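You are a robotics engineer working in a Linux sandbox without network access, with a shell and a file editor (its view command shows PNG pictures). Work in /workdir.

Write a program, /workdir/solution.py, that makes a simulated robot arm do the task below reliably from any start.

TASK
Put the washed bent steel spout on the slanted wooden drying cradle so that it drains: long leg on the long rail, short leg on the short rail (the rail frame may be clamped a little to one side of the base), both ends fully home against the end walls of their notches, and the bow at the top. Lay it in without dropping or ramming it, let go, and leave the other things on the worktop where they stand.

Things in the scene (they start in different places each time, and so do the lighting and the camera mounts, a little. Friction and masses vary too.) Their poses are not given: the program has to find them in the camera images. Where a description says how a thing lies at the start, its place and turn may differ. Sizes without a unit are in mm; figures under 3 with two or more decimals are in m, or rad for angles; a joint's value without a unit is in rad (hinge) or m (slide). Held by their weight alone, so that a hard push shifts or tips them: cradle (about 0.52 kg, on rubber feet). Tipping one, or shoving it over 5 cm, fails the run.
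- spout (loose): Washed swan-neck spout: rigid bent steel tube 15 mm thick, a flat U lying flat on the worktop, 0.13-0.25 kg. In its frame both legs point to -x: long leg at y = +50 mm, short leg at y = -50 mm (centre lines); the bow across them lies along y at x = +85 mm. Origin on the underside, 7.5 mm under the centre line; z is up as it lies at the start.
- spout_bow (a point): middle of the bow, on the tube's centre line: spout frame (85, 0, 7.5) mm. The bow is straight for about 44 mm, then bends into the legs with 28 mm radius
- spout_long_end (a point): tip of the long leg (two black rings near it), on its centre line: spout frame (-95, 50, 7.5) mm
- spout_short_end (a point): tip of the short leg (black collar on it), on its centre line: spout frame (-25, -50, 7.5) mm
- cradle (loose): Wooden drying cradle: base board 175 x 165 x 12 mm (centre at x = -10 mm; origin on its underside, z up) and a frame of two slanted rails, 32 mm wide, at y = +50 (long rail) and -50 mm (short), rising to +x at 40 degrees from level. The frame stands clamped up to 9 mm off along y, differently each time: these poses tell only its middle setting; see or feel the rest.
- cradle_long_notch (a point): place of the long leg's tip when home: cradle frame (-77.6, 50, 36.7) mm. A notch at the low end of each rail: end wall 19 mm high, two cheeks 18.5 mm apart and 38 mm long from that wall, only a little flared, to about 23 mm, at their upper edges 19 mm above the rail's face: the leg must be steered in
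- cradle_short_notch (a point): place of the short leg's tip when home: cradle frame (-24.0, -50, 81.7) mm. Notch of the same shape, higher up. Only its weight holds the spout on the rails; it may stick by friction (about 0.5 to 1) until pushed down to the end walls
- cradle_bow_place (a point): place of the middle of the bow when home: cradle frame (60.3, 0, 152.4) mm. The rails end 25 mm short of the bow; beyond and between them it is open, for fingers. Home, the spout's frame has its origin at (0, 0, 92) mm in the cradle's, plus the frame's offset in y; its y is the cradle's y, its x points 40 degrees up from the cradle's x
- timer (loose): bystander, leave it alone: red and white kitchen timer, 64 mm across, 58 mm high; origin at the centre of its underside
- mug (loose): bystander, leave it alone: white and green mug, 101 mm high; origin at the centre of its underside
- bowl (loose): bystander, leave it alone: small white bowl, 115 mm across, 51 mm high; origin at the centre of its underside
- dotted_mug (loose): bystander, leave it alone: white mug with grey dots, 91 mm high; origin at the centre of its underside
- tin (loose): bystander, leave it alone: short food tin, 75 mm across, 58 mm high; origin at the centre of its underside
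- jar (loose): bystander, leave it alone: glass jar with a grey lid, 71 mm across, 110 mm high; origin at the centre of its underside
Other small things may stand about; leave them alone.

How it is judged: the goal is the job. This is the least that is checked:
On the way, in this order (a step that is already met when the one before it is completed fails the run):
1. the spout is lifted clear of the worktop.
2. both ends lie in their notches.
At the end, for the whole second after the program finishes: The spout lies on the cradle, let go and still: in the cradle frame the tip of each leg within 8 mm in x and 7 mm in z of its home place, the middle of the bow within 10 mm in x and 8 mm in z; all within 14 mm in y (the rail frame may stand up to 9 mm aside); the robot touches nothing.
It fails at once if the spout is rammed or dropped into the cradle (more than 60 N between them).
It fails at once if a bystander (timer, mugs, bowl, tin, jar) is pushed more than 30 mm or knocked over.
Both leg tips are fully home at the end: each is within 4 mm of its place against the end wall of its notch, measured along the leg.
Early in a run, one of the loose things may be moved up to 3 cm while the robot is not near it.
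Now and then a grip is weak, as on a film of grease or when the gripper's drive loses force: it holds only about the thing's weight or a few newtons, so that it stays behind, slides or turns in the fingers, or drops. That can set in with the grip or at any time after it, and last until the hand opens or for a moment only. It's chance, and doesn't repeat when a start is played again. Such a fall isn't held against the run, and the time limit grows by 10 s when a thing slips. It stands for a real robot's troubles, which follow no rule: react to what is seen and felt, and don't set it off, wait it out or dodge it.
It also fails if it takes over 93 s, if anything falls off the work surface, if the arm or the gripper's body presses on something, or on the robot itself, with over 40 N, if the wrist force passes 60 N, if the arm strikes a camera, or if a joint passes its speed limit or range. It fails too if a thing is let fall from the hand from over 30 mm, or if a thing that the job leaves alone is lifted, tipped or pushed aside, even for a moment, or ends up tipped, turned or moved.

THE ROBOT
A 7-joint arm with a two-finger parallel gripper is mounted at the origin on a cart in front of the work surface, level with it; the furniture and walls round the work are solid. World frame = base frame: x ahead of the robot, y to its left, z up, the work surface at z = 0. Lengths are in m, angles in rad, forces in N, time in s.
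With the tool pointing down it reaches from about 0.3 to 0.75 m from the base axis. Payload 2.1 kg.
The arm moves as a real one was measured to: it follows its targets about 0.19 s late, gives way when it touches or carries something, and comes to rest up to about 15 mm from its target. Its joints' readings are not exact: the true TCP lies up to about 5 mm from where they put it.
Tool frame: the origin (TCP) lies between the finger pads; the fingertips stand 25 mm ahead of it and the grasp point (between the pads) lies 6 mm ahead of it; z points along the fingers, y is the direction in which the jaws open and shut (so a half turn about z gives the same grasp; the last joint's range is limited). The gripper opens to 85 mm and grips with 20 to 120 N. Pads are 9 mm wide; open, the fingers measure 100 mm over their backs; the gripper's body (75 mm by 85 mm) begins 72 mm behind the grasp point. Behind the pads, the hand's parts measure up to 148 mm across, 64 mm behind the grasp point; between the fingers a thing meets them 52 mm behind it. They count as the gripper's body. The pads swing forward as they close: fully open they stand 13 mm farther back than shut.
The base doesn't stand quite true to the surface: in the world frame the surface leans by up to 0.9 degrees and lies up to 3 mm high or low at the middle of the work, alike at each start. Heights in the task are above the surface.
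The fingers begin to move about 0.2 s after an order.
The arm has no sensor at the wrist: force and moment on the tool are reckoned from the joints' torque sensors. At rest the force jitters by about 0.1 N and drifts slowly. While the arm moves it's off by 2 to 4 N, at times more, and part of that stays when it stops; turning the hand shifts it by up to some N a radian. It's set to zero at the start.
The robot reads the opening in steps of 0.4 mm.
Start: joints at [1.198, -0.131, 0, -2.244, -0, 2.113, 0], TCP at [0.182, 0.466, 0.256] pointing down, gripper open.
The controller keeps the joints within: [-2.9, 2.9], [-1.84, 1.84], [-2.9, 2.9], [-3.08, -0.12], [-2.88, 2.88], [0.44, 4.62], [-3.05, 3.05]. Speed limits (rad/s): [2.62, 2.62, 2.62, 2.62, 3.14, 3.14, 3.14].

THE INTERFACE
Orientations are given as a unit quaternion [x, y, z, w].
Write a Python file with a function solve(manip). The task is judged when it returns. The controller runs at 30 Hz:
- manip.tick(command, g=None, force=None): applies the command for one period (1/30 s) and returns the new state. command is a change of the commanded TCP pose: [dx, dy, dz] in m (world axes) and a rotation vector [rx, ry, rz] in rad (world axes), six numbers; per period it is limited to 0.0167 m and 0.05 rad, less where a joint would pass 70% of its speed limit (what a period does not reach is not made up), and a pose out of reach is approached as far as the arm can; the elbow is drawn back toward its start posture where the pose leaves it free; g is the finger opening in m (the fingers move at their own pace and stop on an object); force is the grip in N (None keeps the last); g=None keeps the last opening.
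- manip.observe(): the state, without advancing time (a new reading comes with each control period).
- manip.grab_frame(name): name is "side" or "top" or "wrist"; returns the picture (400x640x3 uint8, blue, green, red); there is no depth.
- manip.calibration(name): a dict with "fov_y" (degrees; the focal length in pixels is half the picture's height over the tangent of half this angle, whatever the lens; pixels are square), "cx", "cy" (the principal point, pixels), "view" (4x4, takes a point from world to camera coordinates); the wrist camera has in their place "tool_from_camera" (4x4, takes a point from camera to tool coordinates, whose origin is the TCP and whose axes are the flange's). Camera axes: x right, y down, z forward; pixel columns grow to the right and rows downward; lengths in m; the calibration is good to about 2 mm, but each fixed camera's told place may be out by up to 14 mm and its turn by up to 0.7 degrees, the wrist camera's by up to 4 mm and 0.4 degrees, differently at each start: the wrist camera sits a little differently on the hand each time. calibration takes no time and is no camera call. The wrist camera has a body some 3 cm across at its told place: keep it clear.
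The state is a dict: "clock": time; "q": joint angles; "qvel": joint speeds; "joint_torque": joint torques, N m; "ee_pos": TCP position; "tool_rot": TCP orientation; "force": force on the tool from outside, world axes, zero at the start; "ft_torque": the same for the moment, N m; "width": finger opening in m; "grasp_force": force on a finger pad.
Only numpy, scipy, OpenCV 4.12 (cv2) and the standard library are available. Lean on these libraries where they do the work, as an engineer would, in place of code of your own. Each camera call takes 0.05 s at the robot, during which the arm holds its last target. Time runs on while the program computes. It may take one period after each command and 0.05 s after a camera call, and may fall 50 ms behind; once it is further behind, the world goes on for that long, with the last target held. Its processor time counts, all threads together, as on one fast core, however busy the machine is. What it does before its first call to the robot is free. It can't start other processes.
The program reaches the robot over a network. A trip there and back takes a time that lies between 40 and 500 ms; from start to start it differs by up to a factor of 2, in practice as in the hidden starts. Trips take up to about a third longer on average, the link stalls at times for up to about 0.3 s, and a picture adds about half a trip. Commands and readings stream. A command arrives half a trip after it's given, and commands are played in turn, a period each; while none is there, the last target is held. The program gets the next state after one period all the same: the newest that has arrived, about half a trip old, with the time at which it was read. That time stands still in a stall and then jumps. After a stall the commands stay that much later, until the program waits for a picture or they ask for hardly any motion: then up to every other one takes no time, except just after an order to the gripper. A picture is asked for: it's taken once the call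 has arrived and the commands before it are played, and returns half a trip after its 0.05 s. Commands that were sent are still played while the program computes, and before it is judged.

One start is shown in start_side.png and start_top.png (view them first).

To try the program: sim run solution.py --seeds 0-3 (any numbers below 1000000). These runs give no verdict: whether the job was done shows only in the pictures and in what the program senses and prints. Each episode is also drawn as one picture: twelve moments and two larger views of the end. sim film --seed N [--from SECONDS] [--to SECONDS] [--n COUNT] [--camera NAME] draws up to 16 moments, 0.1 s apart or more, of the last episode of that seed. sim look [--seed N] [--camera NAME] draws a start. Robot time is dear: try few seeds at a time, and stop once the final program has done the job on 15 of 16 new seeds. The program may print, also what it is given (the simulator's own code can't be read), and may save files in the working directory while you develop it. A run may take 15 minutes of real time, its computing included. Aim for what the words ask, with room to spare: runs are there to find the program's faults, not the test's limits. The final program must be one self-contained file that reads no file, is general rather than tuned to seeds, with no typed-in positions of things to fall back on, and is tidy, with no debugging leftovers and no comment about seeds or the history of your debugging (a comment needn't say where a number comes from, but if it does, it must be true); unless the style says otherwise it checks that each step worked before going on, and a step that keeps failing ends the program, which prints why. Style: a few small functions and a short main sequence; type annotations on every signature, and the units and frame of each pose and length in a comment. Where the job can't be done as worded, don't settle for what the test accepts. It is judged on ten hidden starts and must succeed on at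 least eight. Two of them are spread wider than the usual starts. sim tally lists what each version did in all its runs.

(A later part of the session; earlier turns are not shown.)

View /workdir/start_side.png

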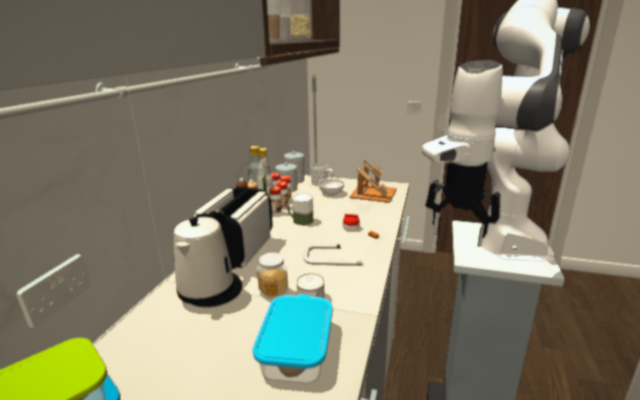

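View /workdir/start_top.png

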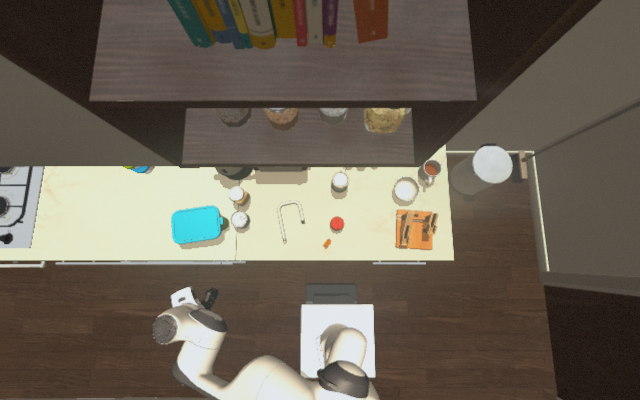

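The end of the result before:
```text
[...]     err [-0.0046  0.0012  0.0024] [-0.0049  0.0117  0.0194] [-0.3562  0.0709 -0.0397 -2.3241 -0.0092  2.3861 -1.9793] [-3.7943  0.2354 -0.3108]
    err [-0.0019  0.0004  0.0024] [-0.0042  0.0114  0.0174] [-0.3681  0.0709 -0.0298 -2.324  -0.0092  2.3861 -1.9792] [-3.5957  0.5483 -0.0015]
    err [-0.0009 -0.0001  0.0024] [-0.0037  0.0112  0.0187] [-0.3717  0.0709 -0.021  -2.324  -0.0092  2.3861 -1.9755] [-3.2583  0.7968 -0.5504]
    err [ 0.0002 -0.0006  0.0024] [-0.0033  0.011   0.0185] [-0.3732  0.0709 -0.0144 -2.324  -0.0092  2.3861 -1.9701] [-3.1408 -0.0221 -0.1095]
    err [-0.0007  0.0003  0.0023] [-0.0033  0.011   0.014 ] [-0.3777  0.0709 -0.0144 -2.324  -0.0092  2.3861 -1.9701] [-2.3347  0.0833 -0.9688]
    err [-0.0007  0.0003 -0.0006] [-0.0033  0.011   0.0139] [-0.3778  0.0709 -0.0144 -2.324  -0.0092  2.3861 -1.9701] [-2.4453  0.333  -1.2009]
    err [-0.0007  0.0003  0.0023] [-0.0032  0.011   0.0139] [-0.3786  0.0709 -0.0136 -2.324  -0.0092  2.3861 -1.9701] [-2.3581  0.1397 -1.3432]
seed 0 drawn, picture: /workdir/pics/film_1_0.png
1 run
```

```bash
cd /workdir; python3 -c "
import cv2,numpy as np,pickle
cal,pics,log=pickle.load(open('dev/probe.pkl','rb'))
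w=[p[1] for p in pics[3:]]
print(len(w),[p[0] for p in pics])
for i,p in enumerate(pics): cv2.imwrite(f'dev/p{i}.png',cv2.resize(p[1],None,fx=2.5,fy=2.5,interpolation=cv2.INTER_CUBIC))
w+=[w[0]*0]*(15-len(w))
cv2.imwrite('dev/m.png',np.vstack([np.hstack(w[i:i+3]) for i in range(0,15,3)]))"
```

View /workdir/dev/m.png

```text
14 ['side', 'top', 'wrist', 'wrist', 'wrist', 'side', 'wrist', 'wrist', 'side', 'wrist', 'wrist', 'wrist', 'side', 'wrist', 'wrist', 'wrist', 'top']
```

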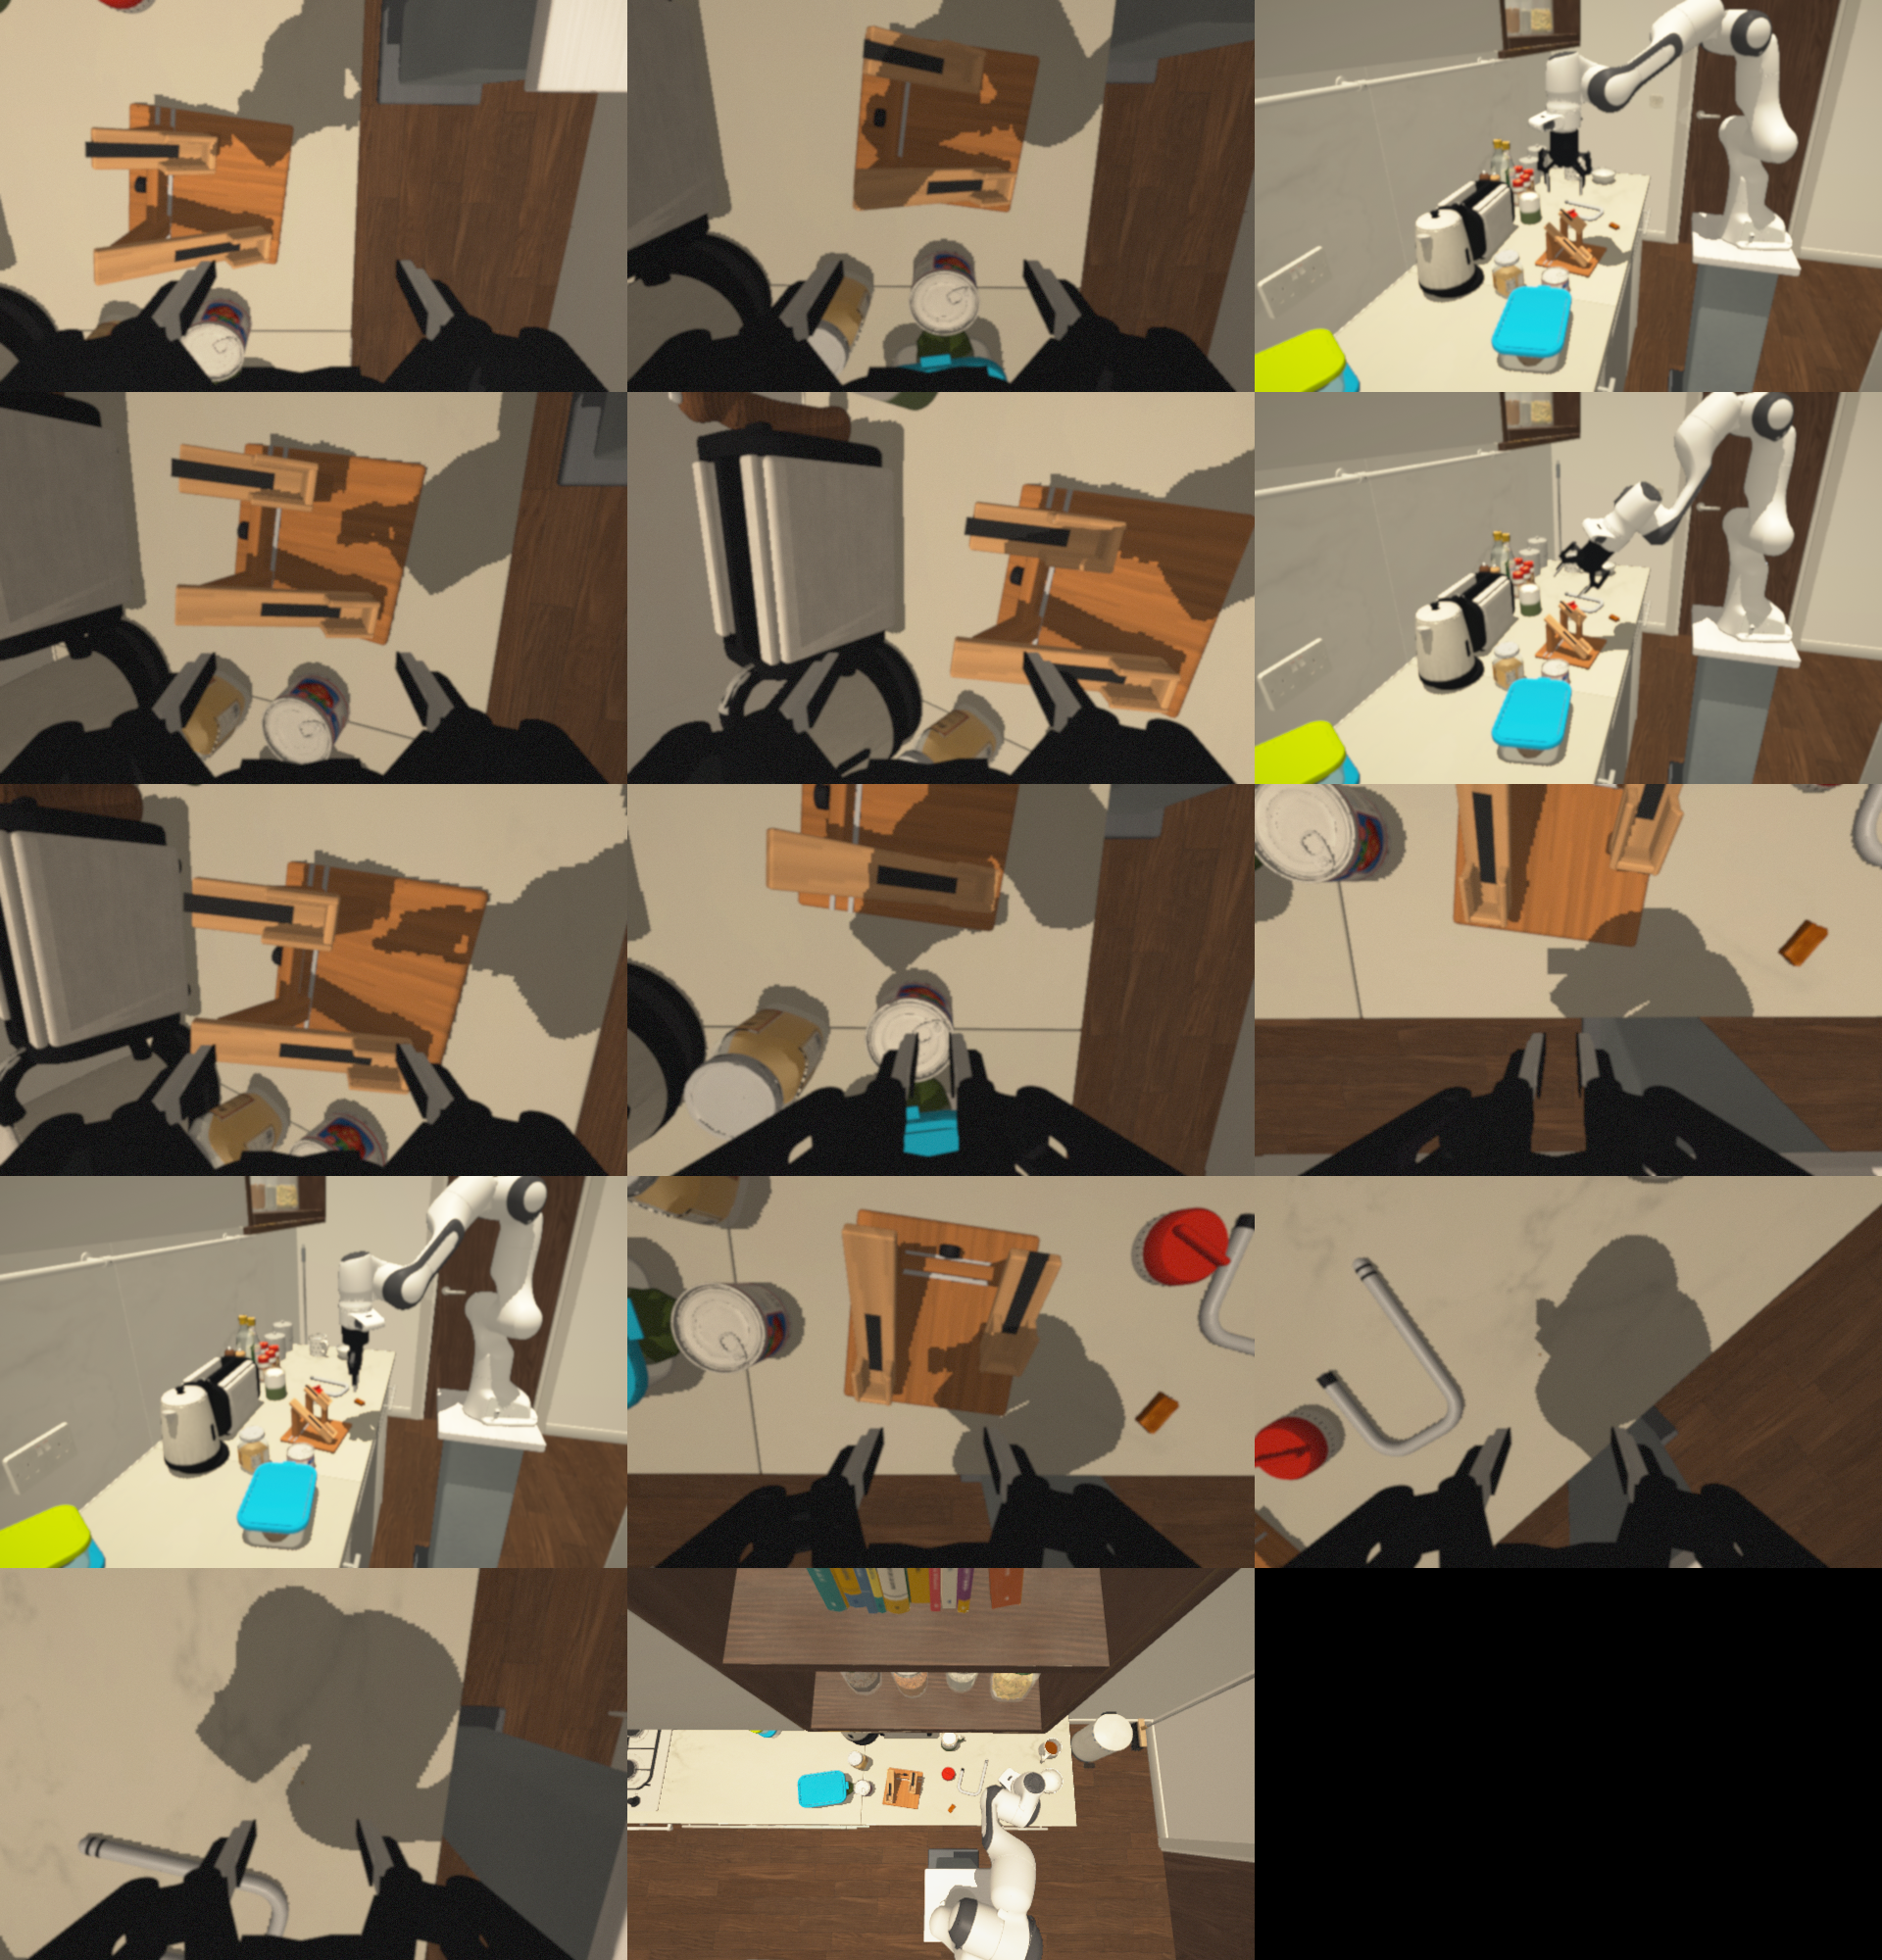

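View /workdir/dev/p9.png

View /workdir/dev/p6.png

View /workdir/dev/p13.png

View /workdir/dev/p14.png

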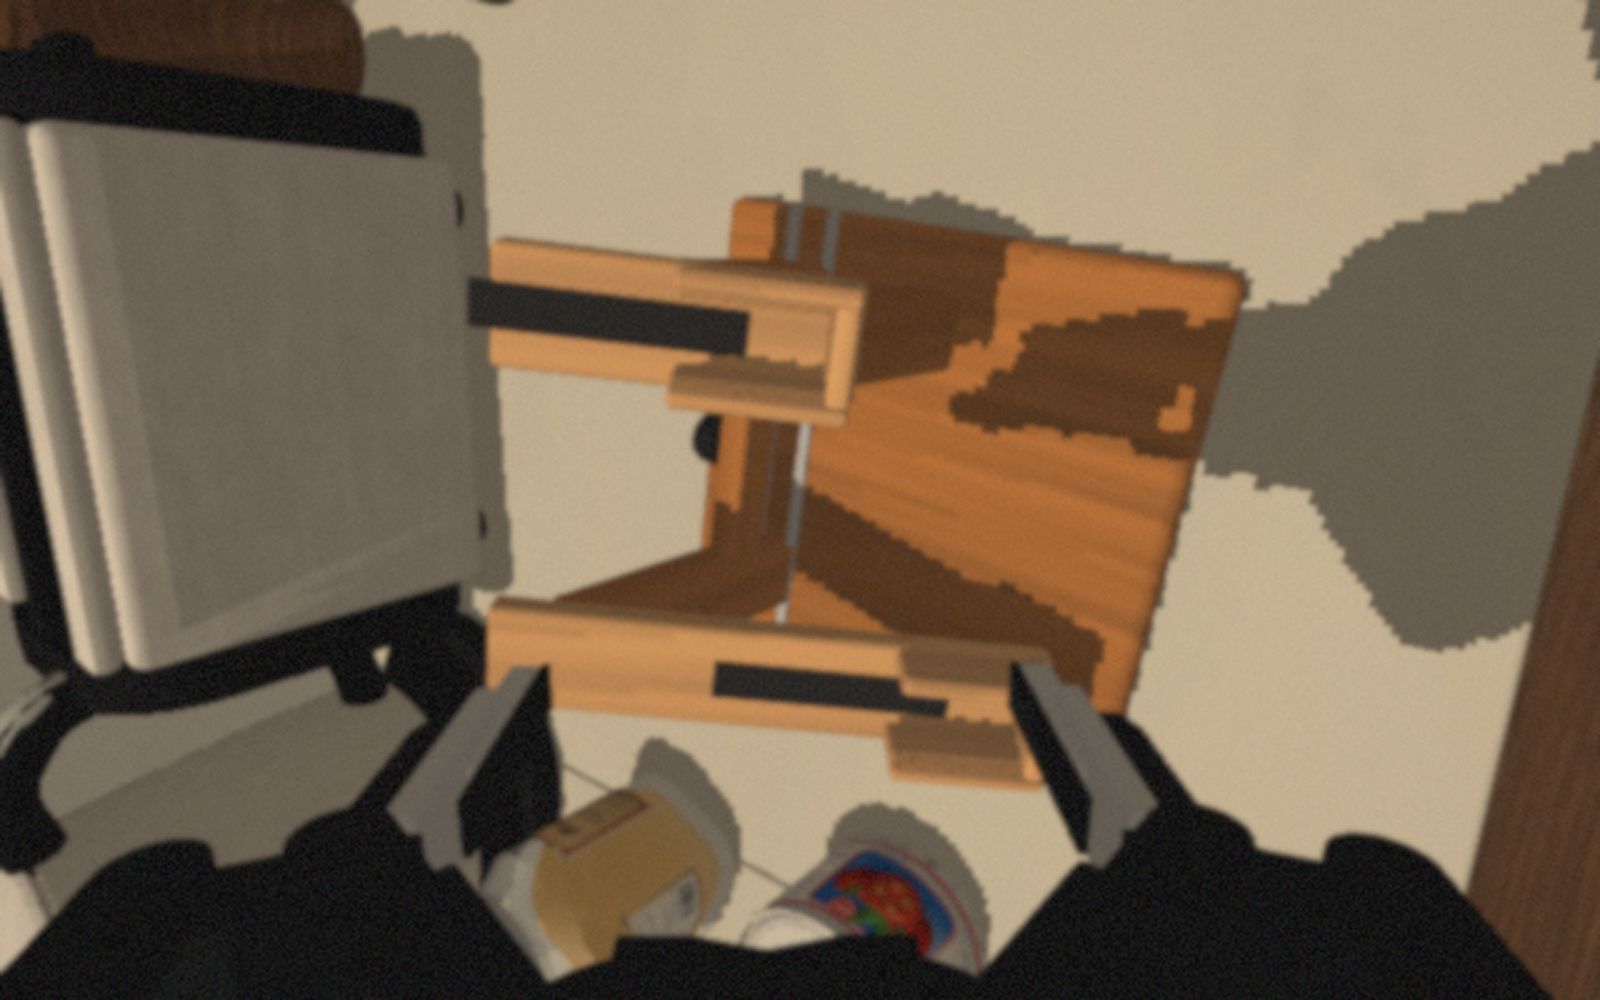

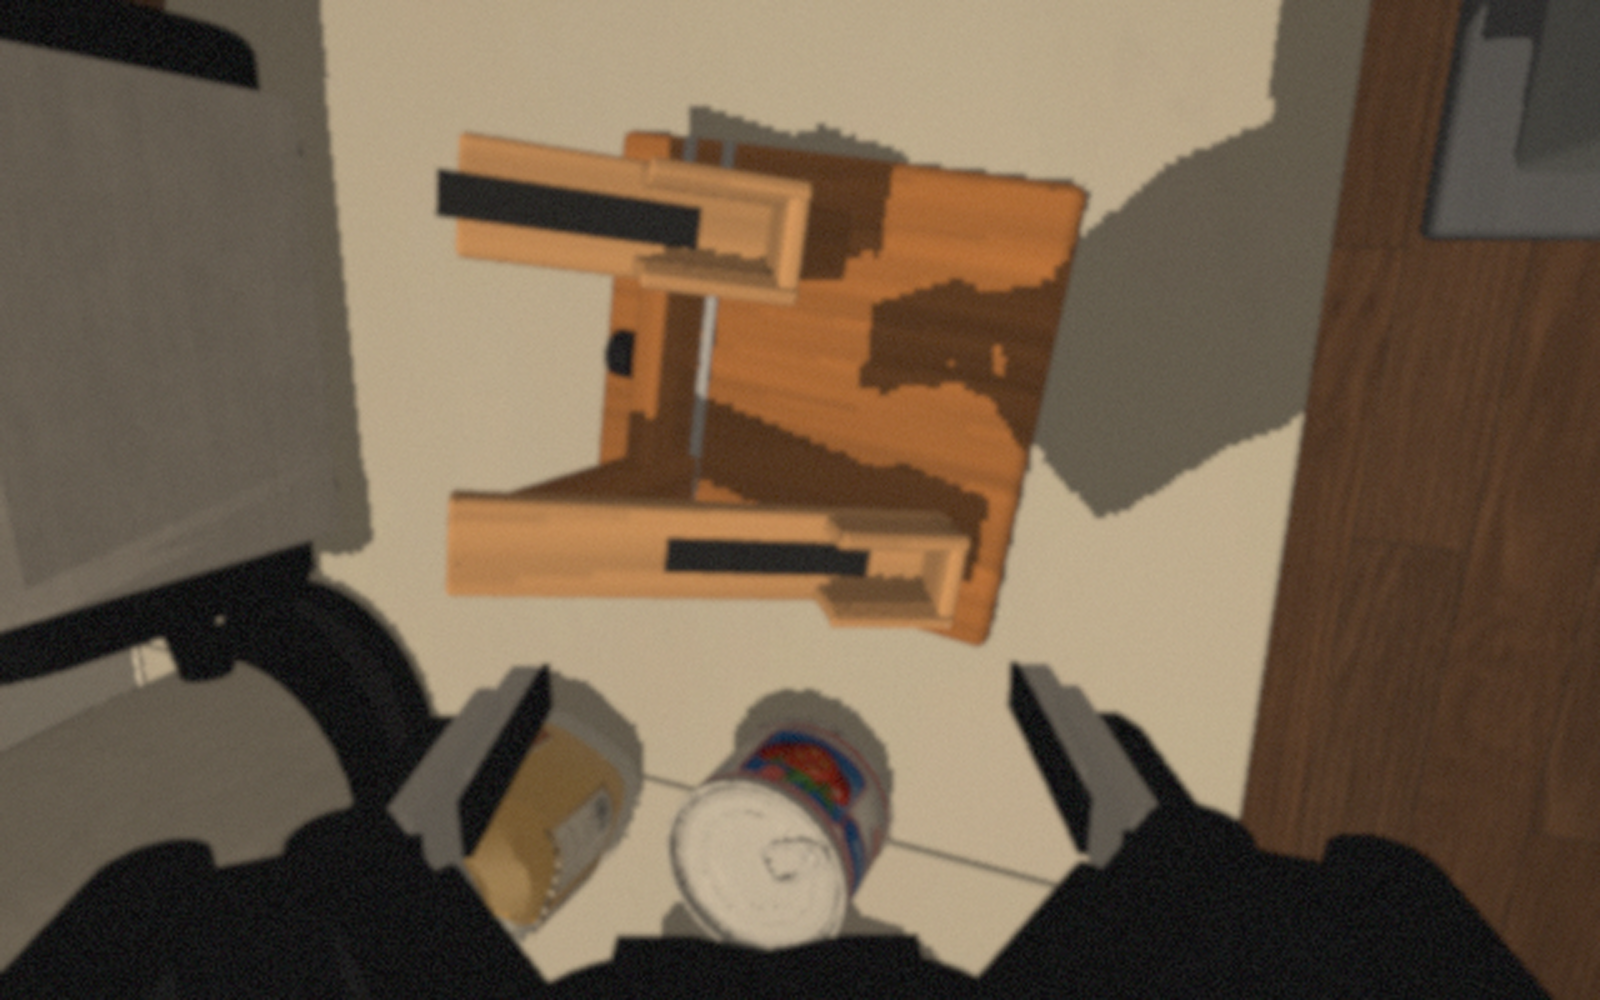

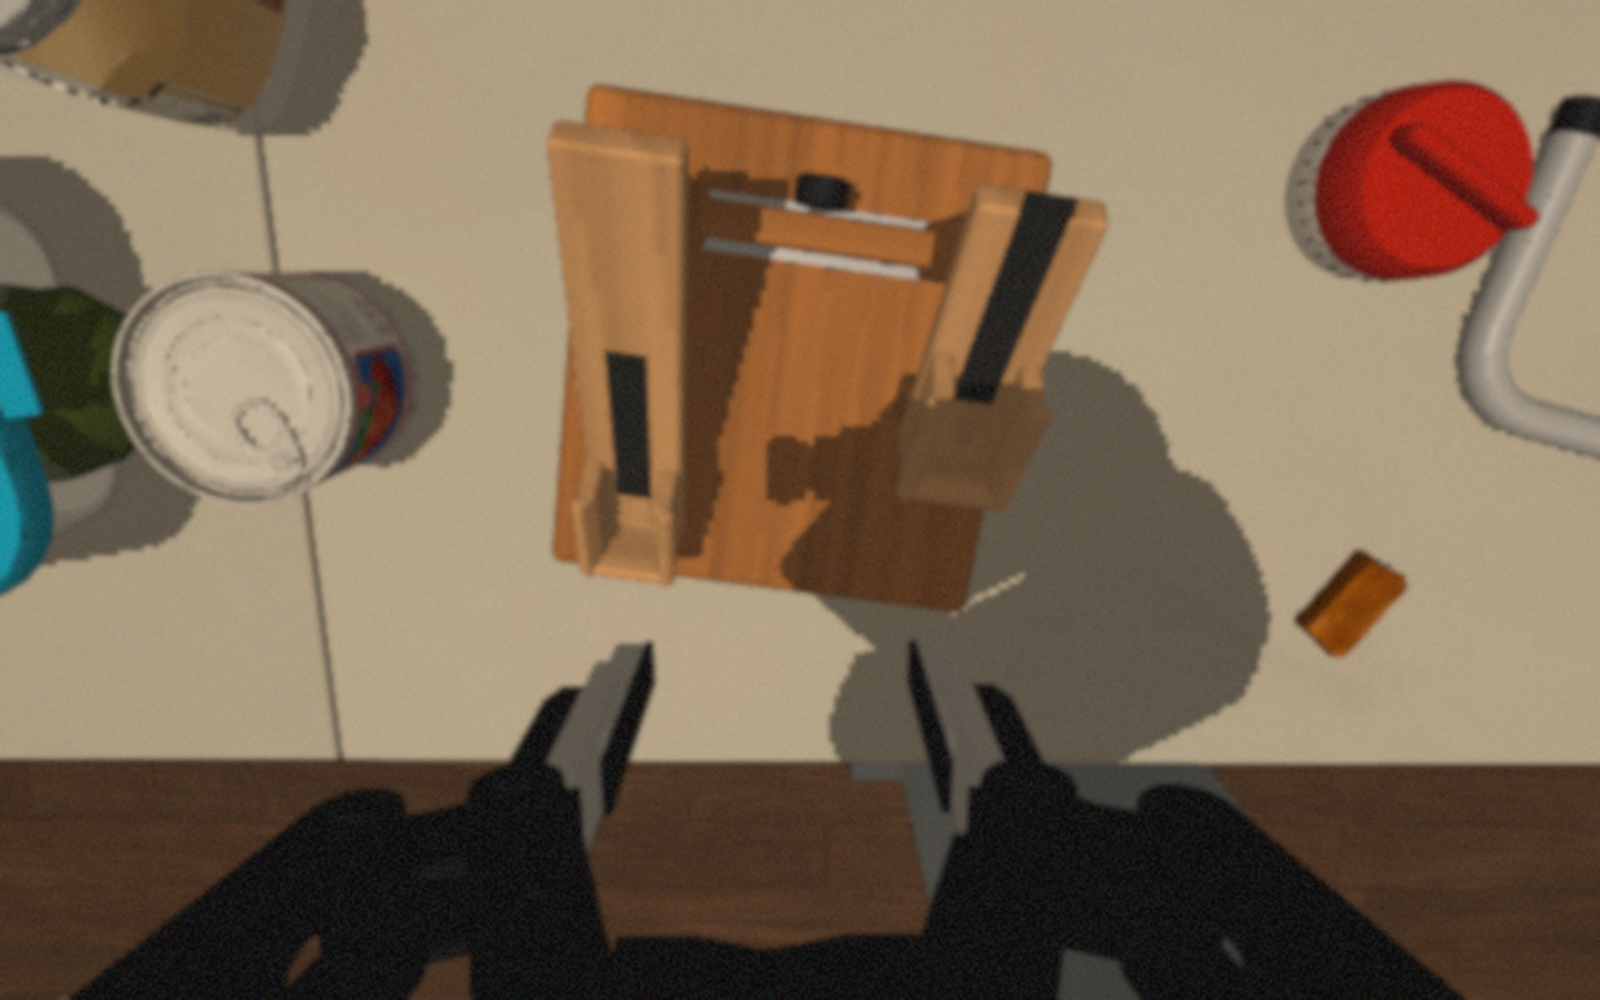

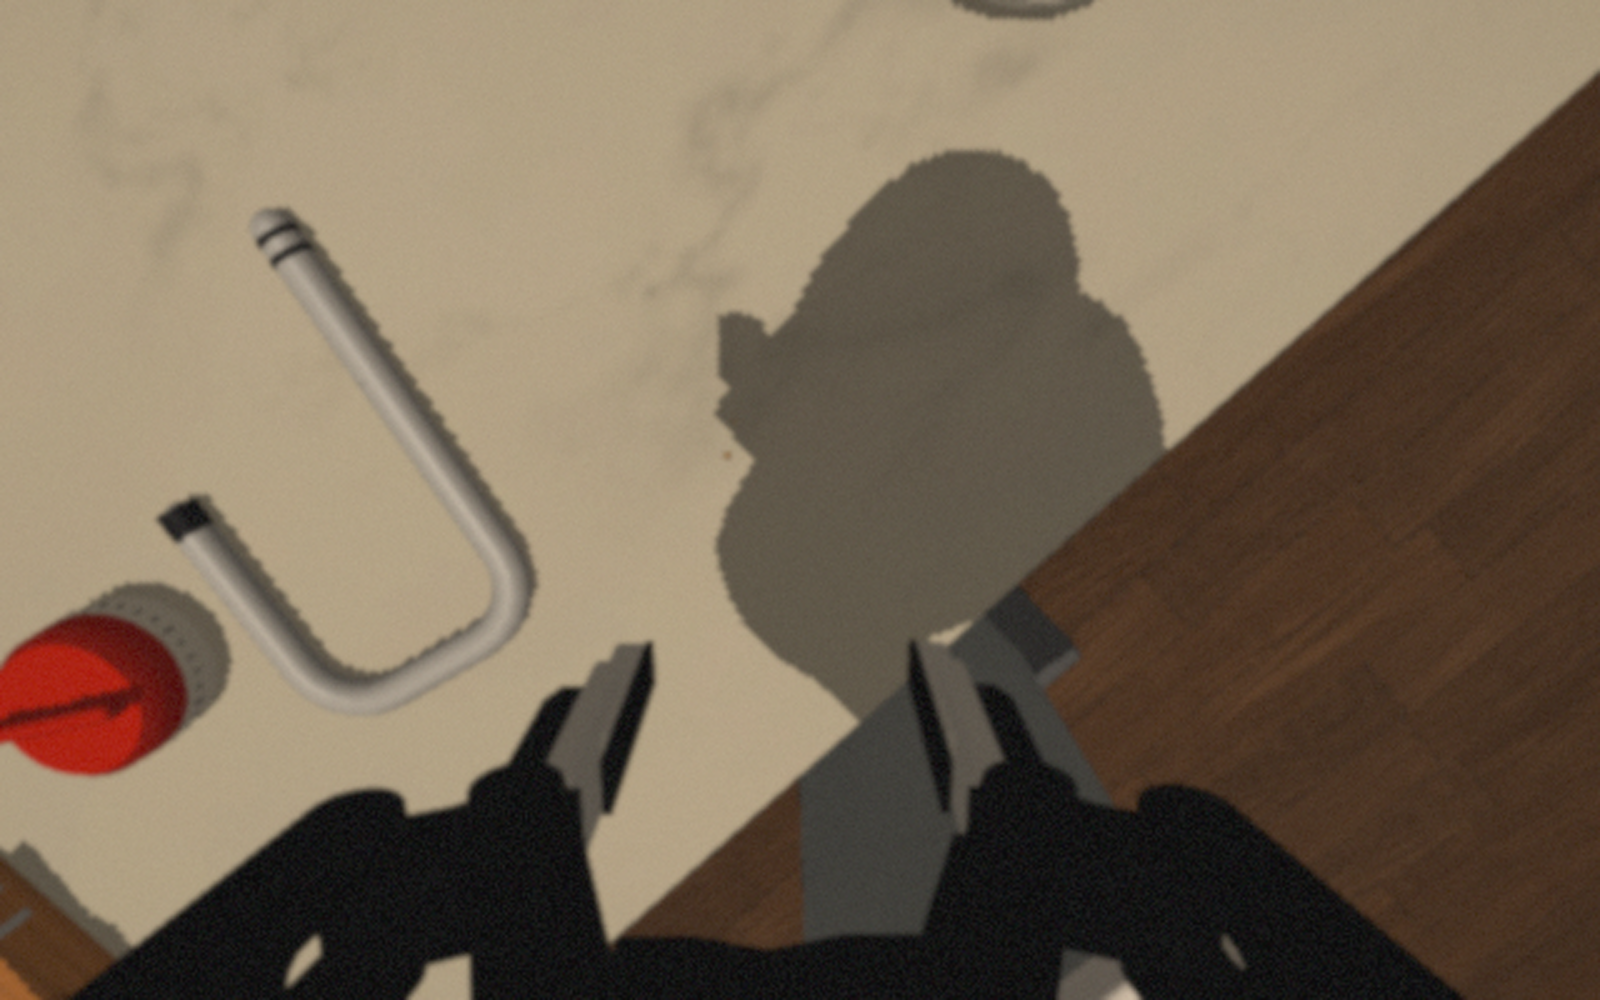

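```bash
cd /workdir; cat > dev/an1.py <<'E'
import numpy as np,pickle,cv2
from scipy.spatial.transform import Rotation as R
from scipy.optimize import least_squares
np.set_printoptions(precision=4,suppress=True,linewidth=170)
cal,pics,log=pickle.load(open('dev/probe.pkl','rb'))
def T(p,r):
    M=np.eye(4);M[:3,:3]=r.as_matrix();M[:3,3]=p;return M
C=cal['wrist'];f=200/np.tan(np.radians(C['fov_y'])/2)
# short: hi-,hi+,lo-,lo+ ; long same
obs={9:[(470,277),(468,324),(749,313),(746,357),(716,661),(712,695),(948,700),None],
6:[(439,169),(437,214),(700,208),(697,249),(668,539),(666,571),None,(867,577)],
13:[(1077,199),(1027,193),(992,402),(955,398),(645,356),(606,352),(650,496),(618,493)]}
obs[9][6]=None
def res(x):
    a,b,c,d,w=x[:5];r=[]
    P=np.array([[a,-50-w,0],[a,-50+w,0],[b,-50-w,0],[b,-50+w,0],[c,50-w,0],[c,50+w,0],[d,50-w,0],[d,50+w,0]])/1000
    H=T(x[5:8],R.from_euler('ZYX',x[8:11]))
    for i,o in obs.items():
        s=pics[i][2];M=np.linalg.inv(T(s['ee_pos'],R.from_quat(s['tool_rot']))@C['tool_from_camera']@T(x[11:14],R.identity()))@H
        p=P@M[:3,:3].T+M[:3,3];u=p[:,:2]/p[:,2:]*f+[C['cx'],C['cy']]
        for k,q in enumerate(o):
            if q: r+=list(u[k]-((np.array(q)+.5)/2.5-.5))
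    return np.r_[r,(a-65)*10,x[11:14]/.005]
o=least_squares(res,[65,-5,-5,-75,6,.51,.27,.092,0,-.7,0,0,0,0]);print(o.x,o.fun)
DH=[(0,.333,0),(0,0,-1),(0,.316,1),(.0825,0,1),(-.0825,.384,-1),(0,0,1),(.088,0,1)]
def fk(q,L=0):
    M=np.eye(4);ax=[];ps=[]
    for (a,d,al),t in zip(DH,q):
        M=M@T([a,0,0],R.from_euler('x',al*np.pi/2))@T([0,0,d],R.from_euler('z',t));ax.append(M[:3,2]);ps.append(M[:3,3])
    M=M@T([0,0,L],R.identity());ax=np.array(ax)
    return M,np.vstack([np.cross(ax,M[:3,3]-np.array(ps)).T,ax.T])
for i in(0,300,700,1000):
    s=log[i][2];D=np.linalg.inv(fk(s['q'])[0])@T(s['ee_pos'],R.from_quat(s['tool_rot']));print(D[:3,3],R.from_matrix(D[:3,:3]).as_rotvec())
L=D[2,3]
E=[];Q=[];F=[];t=[]
for P,q,s in log:
    e=np.r_[P-s['ee_pos'],(R.from_quat(q)*R.from_quat(s['tool_rot']).inv()).as_rotvec()]
    E.append(np.linalg.pinv(fk(s['q'],L)[1])@e);Q.append(s['q']);F.append(s['force']);t.append(s['clock'])
E=np.array(E);Q=np.array(Q)
for i in range(1,len(log)-1):
    if np.allclose(log[i][0],log[i-1][0],atol=1e-12,rtol=0) and not np.allclose(log[i][0],log[i+1][0],atol=1e-12,rtol=0): print(i,E[i],log[i][2]['ft_torque'])
for i in range(1030,1200,3):print(i,round(t[i],2),log[i][0],log[i][2]['ee_pos'],Q[i])
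E
python3 dev/an1.py
```

```text
[ 65.      -4.2827  -4.7595 -73.8388   5.6199   0.5238   0.2654   0.0973  -0.152   -0.7123   0.0167  -0.003   -0.0026  -0.0002] [-0.4045  0.6067  0.4497  0.083   0.1985 -0.4435 -0.3901 -0.3316 -0.028  -0.0819  0.2037 -0.2276 -0.1151  0.3155  0.302   0.3121  0.4228  0.0289 -0.0566 -0.0405  0.2393
 -0.2587 -0.3219  0.11   -0.4372 -0.6349  0.344   0.2452  0.8959 -0.193  -0.0972  0.0526 -0.6577 -0.4126 -0.1899  0.2495 -0.5018 -0.2889 -0.0688  0.6096 -0.3418  0.1488
  0.     -0.5925 -0.5263 -0.0347]
[ 0.     -0.      0.2734] [ 0. -0. -0.]
[ 0.     -0.      0.2734] [0. 0. 0.]
[0.     0.     0.2734] [-0.  0. -0.]
[0.     0.     0.2734] [-0.  0.  0.]
104 [ 0.0014  0.0107 -0.0033  0.0092  0.0043 -0.0053 -0.014 ] [0.0607 0.5647 0.0149]
224 [-0.0045  0.0124  0.0025  0.0212  0.0212 -0.0291 -0.0199] [-0.0507  0.6225  0.0551]
314 [-0.0043 -0.0228  0.0009 -0.0285 -0.0209  0.0238  0.0226] [-0.0041  0.8859  0.0289]
404 [-0.0052  0.0122 -0.0042  0.0064 -0.0217  0.0255  0.0187] [0.0536 1.3648 0.0609]
494 [ 0.0014 -0.0266  0.0023 -0.0227 -0.0195 -0.0078  0.0244] [-0.054   1.1407  0.0126]
584 [-0.0036  0.0111  0.0056  0.0199  0.0162 -0.0289 -0.0161] [-0.2029  0.3228  0.0656]
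704 [ 0.0024 -0.0239 -0.0023 -0.0292  0.0227  0.0261 -0.0215] [-1.0105  1.1317 -0.2793]
794 [-0.0028  0.0117 -0.001   0.0207  0.0203 -0.0285 -0.0228] [-1.2964  1.5654 -0.37  ]
914 [ 0.0004  0.0101 -0.0057  0.0154  0.0195 -0.0198 -0.0221] [-0.6075  1.2326 -0.0569]
1004 [-0.0016  0.0069 -0.0004 -0.0012  0.0179  0.0199  0.006 ] [ 0.1481  0.6061 -0.004 ]
1043 [-0.0015  0.0121 -0.0005  0.0054  0.0155  0.017   0.0068] [0.1012 0.5396 0.004 ]
1082 [-0.0015  0.0117 -0.0005  0.0059  0.014   0.0147  0.0073] [0.0117 0.6016 0.0355]
1121 [-0.0016  0.0044 -0.0007 -0.0038  0.0124  0.017   0.0061] [0.0745 0.6041 0.0221]
1160 [-0.0013  0.0014 -0.0007 -0.0078  0.0114  0.018   0.0085] [0.099  0.5182 0.0047]
1199 [-0.0011 -0.0016 -0.0007 -0.0118  0.0106  0.019   0.0091] [-0.03    0.5206  0.0412]
1238 [-0.0018  0.0014 -0.0009 -0.0078  0.0107  0.018   0.0036] [-0.0276  0.3572  0.0259]
1277 [-0.0017 -0.0041 -0.0009 -0.0058  0.0106  0.0105  0.0036] [0.0206 0.3557 0.0174]
1030 43.22 [ 0.473 -0.2    0.14 ] [ 0.468  -0.1987  0.1427] [-0.3338  0.0628 -0.0641 -2.3337 -0.0092  2.3861 -1.9823]
1033 43.31 [ 0.473 -0.2    0.14 ] [ 0.4681 -0.1987  0.1426] [-0.3355  0.0631 -0.0624 -2.3333 -0.0092  2.3861 -1.9822]
1036 43.41 [ 0.473 -0.2    0.14 ] [ 0.4681 -0.1987  0.1426] [-0.3374  0.0633 -0.0606 -2.3332 -0.0092  2.3861 -1.9822]
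1039 43.49 [ 0.473 -0.2    0.14 ] [ 0.468  -0.1988  0.1425] [-0.3389  0.0634 -0.0592 -2.3332 -0.0092  2.3861 -1.9822]
1042 43.58 [ 0.473 -0.2    0.14 ] [ 0.468  -0.1988  0.1425] [-0.3404  0.0634 -0.0578 -2.3332 -0.0092  2.3861 -1.9822]
1045 43.71 [ 0.4732 -0.2     0.14  ] [ 0.4681 -0.1988  0.1425] [-0.3426  0.0634 -0.0556 -2.3332 -0.0092  2.3861 -1.9821]
1048 43.77 [ 0.4748 -0.2     0.14  ] [ 0.4681 -0.1988  0.1425] [-0.3435  0.0634 -0.0546 -2.3332 -0.0092  2.3861 -1.9821]
1051 43.88 [ 0.476 -0.2    0.14 ] [ 0.4681 -0.1987  0.1425] [-0.3452  0.0634 -0.053  -2.3331 -0.0092  2.3861 -1.982 ]
1054 44.01 [ 0.476 -0.2    0.14 ] [ 0.4681 -0.1987  0.1425] [-0.3471  0.0634 -0.051  -2.3331 -0.0092  2.3861 -1.982 ]
1057 44.12 [ 0.476 -0.2    0.14 ] [ 0.4681 -0.1987  0.1425] [-0.3486  0.0634 -0.0495 -2.3331 -0.0092  2.3861 -1.9819]
1060 44.19 [ 0.476 -0.2    0.14 ] [ 0.4683 -0.1987  0.1426] [-0.3496  0.0637 -0.0484 -2.3326 -0.0092  2.3861 -1.9817]
1063 44.23 [ 0.476 -0.2    0.14 ] [ 0.4686 -0.1987  0.1426] [-0.35    0.0641 -0.0478 -2.332  -0.0092  2.3861 -1.9815]
1066 44.4 [ 0.476 -0.2    0.14 ] [ 0.4703 -0.1986  0.1428] [-0.3511  0.0671 -0.0453 -2.3278 -0.0092  2.3861 -1.9801]
1069 44.46 [ 0.476 -0.2    0.14 ] [ 0.4708 -0.1986  0.1428] [-0.3515  0.0683 -0.0444 -2.3264 -0.0092  2.3861 -1.9798]
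1072 44.6 [ 0.476 -0.2    0.14 ] [ 0.4714 -0.1986  0.1425] [-0.3529  0.0702 -0.0427 -2.3246 -0.0092  2.3861 -1.9794]
1075 44.71 [ 0.476 -0.2    0.14 ] [ 0.4714 -0.1987  0.1424] [-0.3542  0.0708 -0.0415 -2.3242 -0.0092  2.3861 -1.9793]
1078 44.77 [ 0.476 -0.2    0.14 ] [ 0.4714 -0.1988  0.1424] [-0.3549  0.0709 -0.0409 -2.3241 -0.0092  2.3861 -1.9793]
1081 44.87 [ 0.476 -0.2    0.14 ] [ 0.4714 -0.1988  0.1424] [-0.356   0.0709 -0.0399 -2.3241 -0.0092  2.3861 -1.9793]
1084 44.96 [ 0.4758 -0.2     0.14  ] [ 0.4714 -0.1988  0.1424] [-0.3569  0.0709 -0.039  -2.3241 -0.0092  2.3861 -1.9793]
1087 45.08 [ 0.4742 -0.2     0.14  ] [ 0.4714 -0.1988  0.1424] [-0.3581  0.0709 -0.0378 -2.3241 -0.0092  2.3861 -1.9793]
1090 45.16 [ 0.473 -0.2    0.14 ] [ 0.4714 -0.1988  0.1424] [-0.3588  0.0709 -0.0371 -2.324  -0.0092  2.3861 -1.9793]
1093 45.31 [ 0.473 -0.2    0.14 ] [ 0.4715 -0.1987  0.1424] [-0.3601  0.0709 -0.0357 -2.324  -0.0092  2.3861 -1.9793]
1096 45.41 [ 0.473 -0.2    0.14 ] [ 0.4715 -0.1987  0.1424] [-0.361   0.0709 -0.0349 -2.324  -0.0092  2.3861 -1.9792]
1099 45.48 [ 0.473 -0.2    0.14 ] [ 0.4715 -0.1987  0.1424] [-0.3616  0.0709 -0.0343 -2.324  -0.0092  2.3861 -1.9792]
1102 45.56 [ 0.473 -0.2    0.14 ] [ 0.4714 -0.1989  0.1424] [-0.3623  0.0709 -0.0339 -2.324  -0.0092  2.3861 -1.9792]
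1105 45.71 [ 0.473 -0.2    0.14 ] [ 0.4712 -0.1994  0.1424] [-0.3642  0.0709 -0.0333 -2.324  -0.0092  2.3861 -1.9792]
1108 45.81 [ 0.473 -0.2    0.14 ] [ 0.471  -0.1997  0.1424] [-0.3653  0.0709 -0.0327 -2.324  -0.0092  2.3861 -1.9792]
1111 45.89 [ 0.473 -0.2    0.14 ] [ 0.471  -0.1998  0.1424] [-0.366   0.0709 -0.0321 -2.324  -0.0092  2.3861 -1.9792]
1114 46.01 [ 0.473 -0.2    0.14 ] [ 0.471  -0.1997  0.1424] [-0.3668  0.0709 -0.0313 -2.324  -0.0092  2.3861 -1.9792]
1117 46.11 [ 0.473 -0.2    0.14 ] [ 0.4711 -0.1996  0.1424] [-0.3674  0.0709 -0.0306 -2.324  -0.0092  2.3861 -1.9792]
1120 46.21 [ 0.473 -0.2    0.14 ] [ 0.4711 -0.1996  0.1424] [-0.368   0.0709 -0.0299 -2.324  -0.0092  2.3861 -1.9792]
1123 46.29 [ 0.473  -0.1998  0.14  ] [ 0.4711 -0.1996  0.1424] [-0.3685  0.0709 -0.0293 -2.324  -0.0092  2.3861 -1.9792]
1126 46.36 [ 0.473  -0.1982  0.14  ] [ 0.4711 -0.1996  0.1424] [-0.369   0.0709 -0.0289 -2.324  -0.0092  2.3861 -1.9792]
1129 46.48 [ 0.473 -0.197  0.14 ] [ 0.4711 -0.1996  0.1424] [-0.3699  0.0709 -0.028  -2.324  -0.0092  2.3861 -1.9792]
1132 46.61 [ 0.473 -0.197  0.14 ] [ 0.4711 -0.1996  0.1424] [-0.3708  0.0709 -0.0271 -2.324  -0.0092  2.3861 -1.9792]
1135 46.71 [ 0.473 -0.197  0.14 ] [ 0.4711 -0.1995  0.1424] [-0.3714  0.0709 -0.0264 -2.324  -0.0092  2.3861 -1.9792]
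1138 46.82 [ 0.473 -0.197  0.14 ] [ 0.4714 -0.1989  0.1424] [-0.3715  0.0709 -0.025  -2.324  -0.0092  2.3861 -1.9786]
1141 46.88 [ 0.473 -0.197  0.14 ] [ 0.4717 -0.1982  0.1424] [-0.3715  0.0709 -0.0236 -2.324  -0.0092  2.3861 -1.9775]
1144 46.93 [ 0.473 -0.197  0.14 ] [ 0.4719 -0.1977  0.1424] [-0.3715  0.0709 -0.0226 -2.3241 -0.0092  2.3861 -1.9767]
1147 47.06 [ 0.473 -0.197  0.14 ] [ 0.4721 -0.1971  0.1424] [-0.3715  0.0709 -0.0212 -2.324  -0.0092  2.3861 -1.9756]
1150 47.21 [ 0.473 -0.197  0.14 ] [ 0.4722 -0.197   0.1424] [-0.3715  0.0709 -0.0211 -2.324  -0.0092  2.3861 -1.9755]
1153 47.29 [ 0.473 -0.197  0.14 ] [ 0.4722 -0.197   0.1424] [-0.3715  0.0709 -0.0211 -2.324  -0.0092  2.3861 -1.9755]
1156 47.42 [ 0.473 -0.197  0.14 ] [ 0.4722 -0.1971  0.1424] [-0.3716  0.0709 -0.0211 -2.324  -0.0092  2.3861 -1.9755]
1159 47.47 [ 0.473 -0.197  0.14 ] [ 0.4721 -0.1971  0.1424] [-0.3717  0.0709 -0.021  -2.324  -0.0092  2.3861 -1.9755]
1162 47.62 [ 0.473  -0.1968  0.14  ] [ 0.4721 -0.1971  0.1424] [-0.372   0.0709 -0.0207 -2.324  -0.0092  2.3861 -1.9755]
1165 47.67 [ 0.473  -0.1952  0.14  ] [ 0.4721 -0.1971  0.1424] [-0.3722  0.0709 -0.0205 -2.3241 -0.0092  2.3861 -1.9755]
1168 47.73 [ 0.473 -0.194  0.14 ] [ 0.4721 -0.1971  0.1424] [-0.3724  0.0709 -0.0203 -2.324  -0.0092  2.3861 -1.9755]
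1171 47.89 [ 0.473 -0.194  0.14 ] [ 0.4721 -0.1971  0.1424] [-0.3729  0.0709 -0.0198 -2.324  -0.0092  2.3861 -1.9755]
1174 47.98 [ 0.473 -0.194  0.14 ] [ 0.4722 -0.197   0.1424] [-0.3731  0.0709 -0.0195 -2.324  -0.0092  2.3861 -1.9754]
1177 48.1 [ 0.473 -0.194  0.14 ] [ 0.4724 -0.1966  0.1424] [-0.3732  0.0709 -0.0185 -2.324  -0.0092  2.3861 -1.9743]
1180 48.17 [ 0.473 -0.194  0.14 ] [ 0.4726 -0.196   0.1424] [-0.3732  0.0709 -0.0173 -2.324  -0.0092  2.3861 -1.973 ]
1183 48.31 [ 0.473 -0.194  0.14 ] [ 0.4731 -0.1948  0.1424] [-0.3732  0.0709 -0.015  -2.324  -0.0092  2.3861 -1.9708]
1186 48.4 [ 0.473 -0.194  0.14 ] [ 0.4732 -0.1946  0.1424] [-0.3732  0.0709 -0.0144 -2.324  -0.0092  2.3861 -1.9702]
1189 48.52 [ 0.473 -0.194  0.14 ] [ 0.4732 -0.1946  0.1424] [-0.3732  0.0709 -0.0144 -2.324  -0.0092  2.3861 -1.9701]
1192 48.62 [ 0.473 -0.194  0.14 ] [ 0.4732 -0.1946  0.1423] [-0.3732  0.0709 -0.0144 -2.324  -0.0092  2.3861 -1.9701]
1195 48.72 [ 0.473 -0.194  0.14 ] [ 0.4732 -0.1946  0.1424] [-0.3732  0.0709 -0.0144 -2.324  -0.0092  2.3861 -1.9701]
1198 48.82 [ 0.473 -0.194  0.14 ] [ 0.4732 -0.1946  0.1424] [-0.3732  0.0709 -0.0144 -2.324  -0.0092  2.3861 -1.9701]
```

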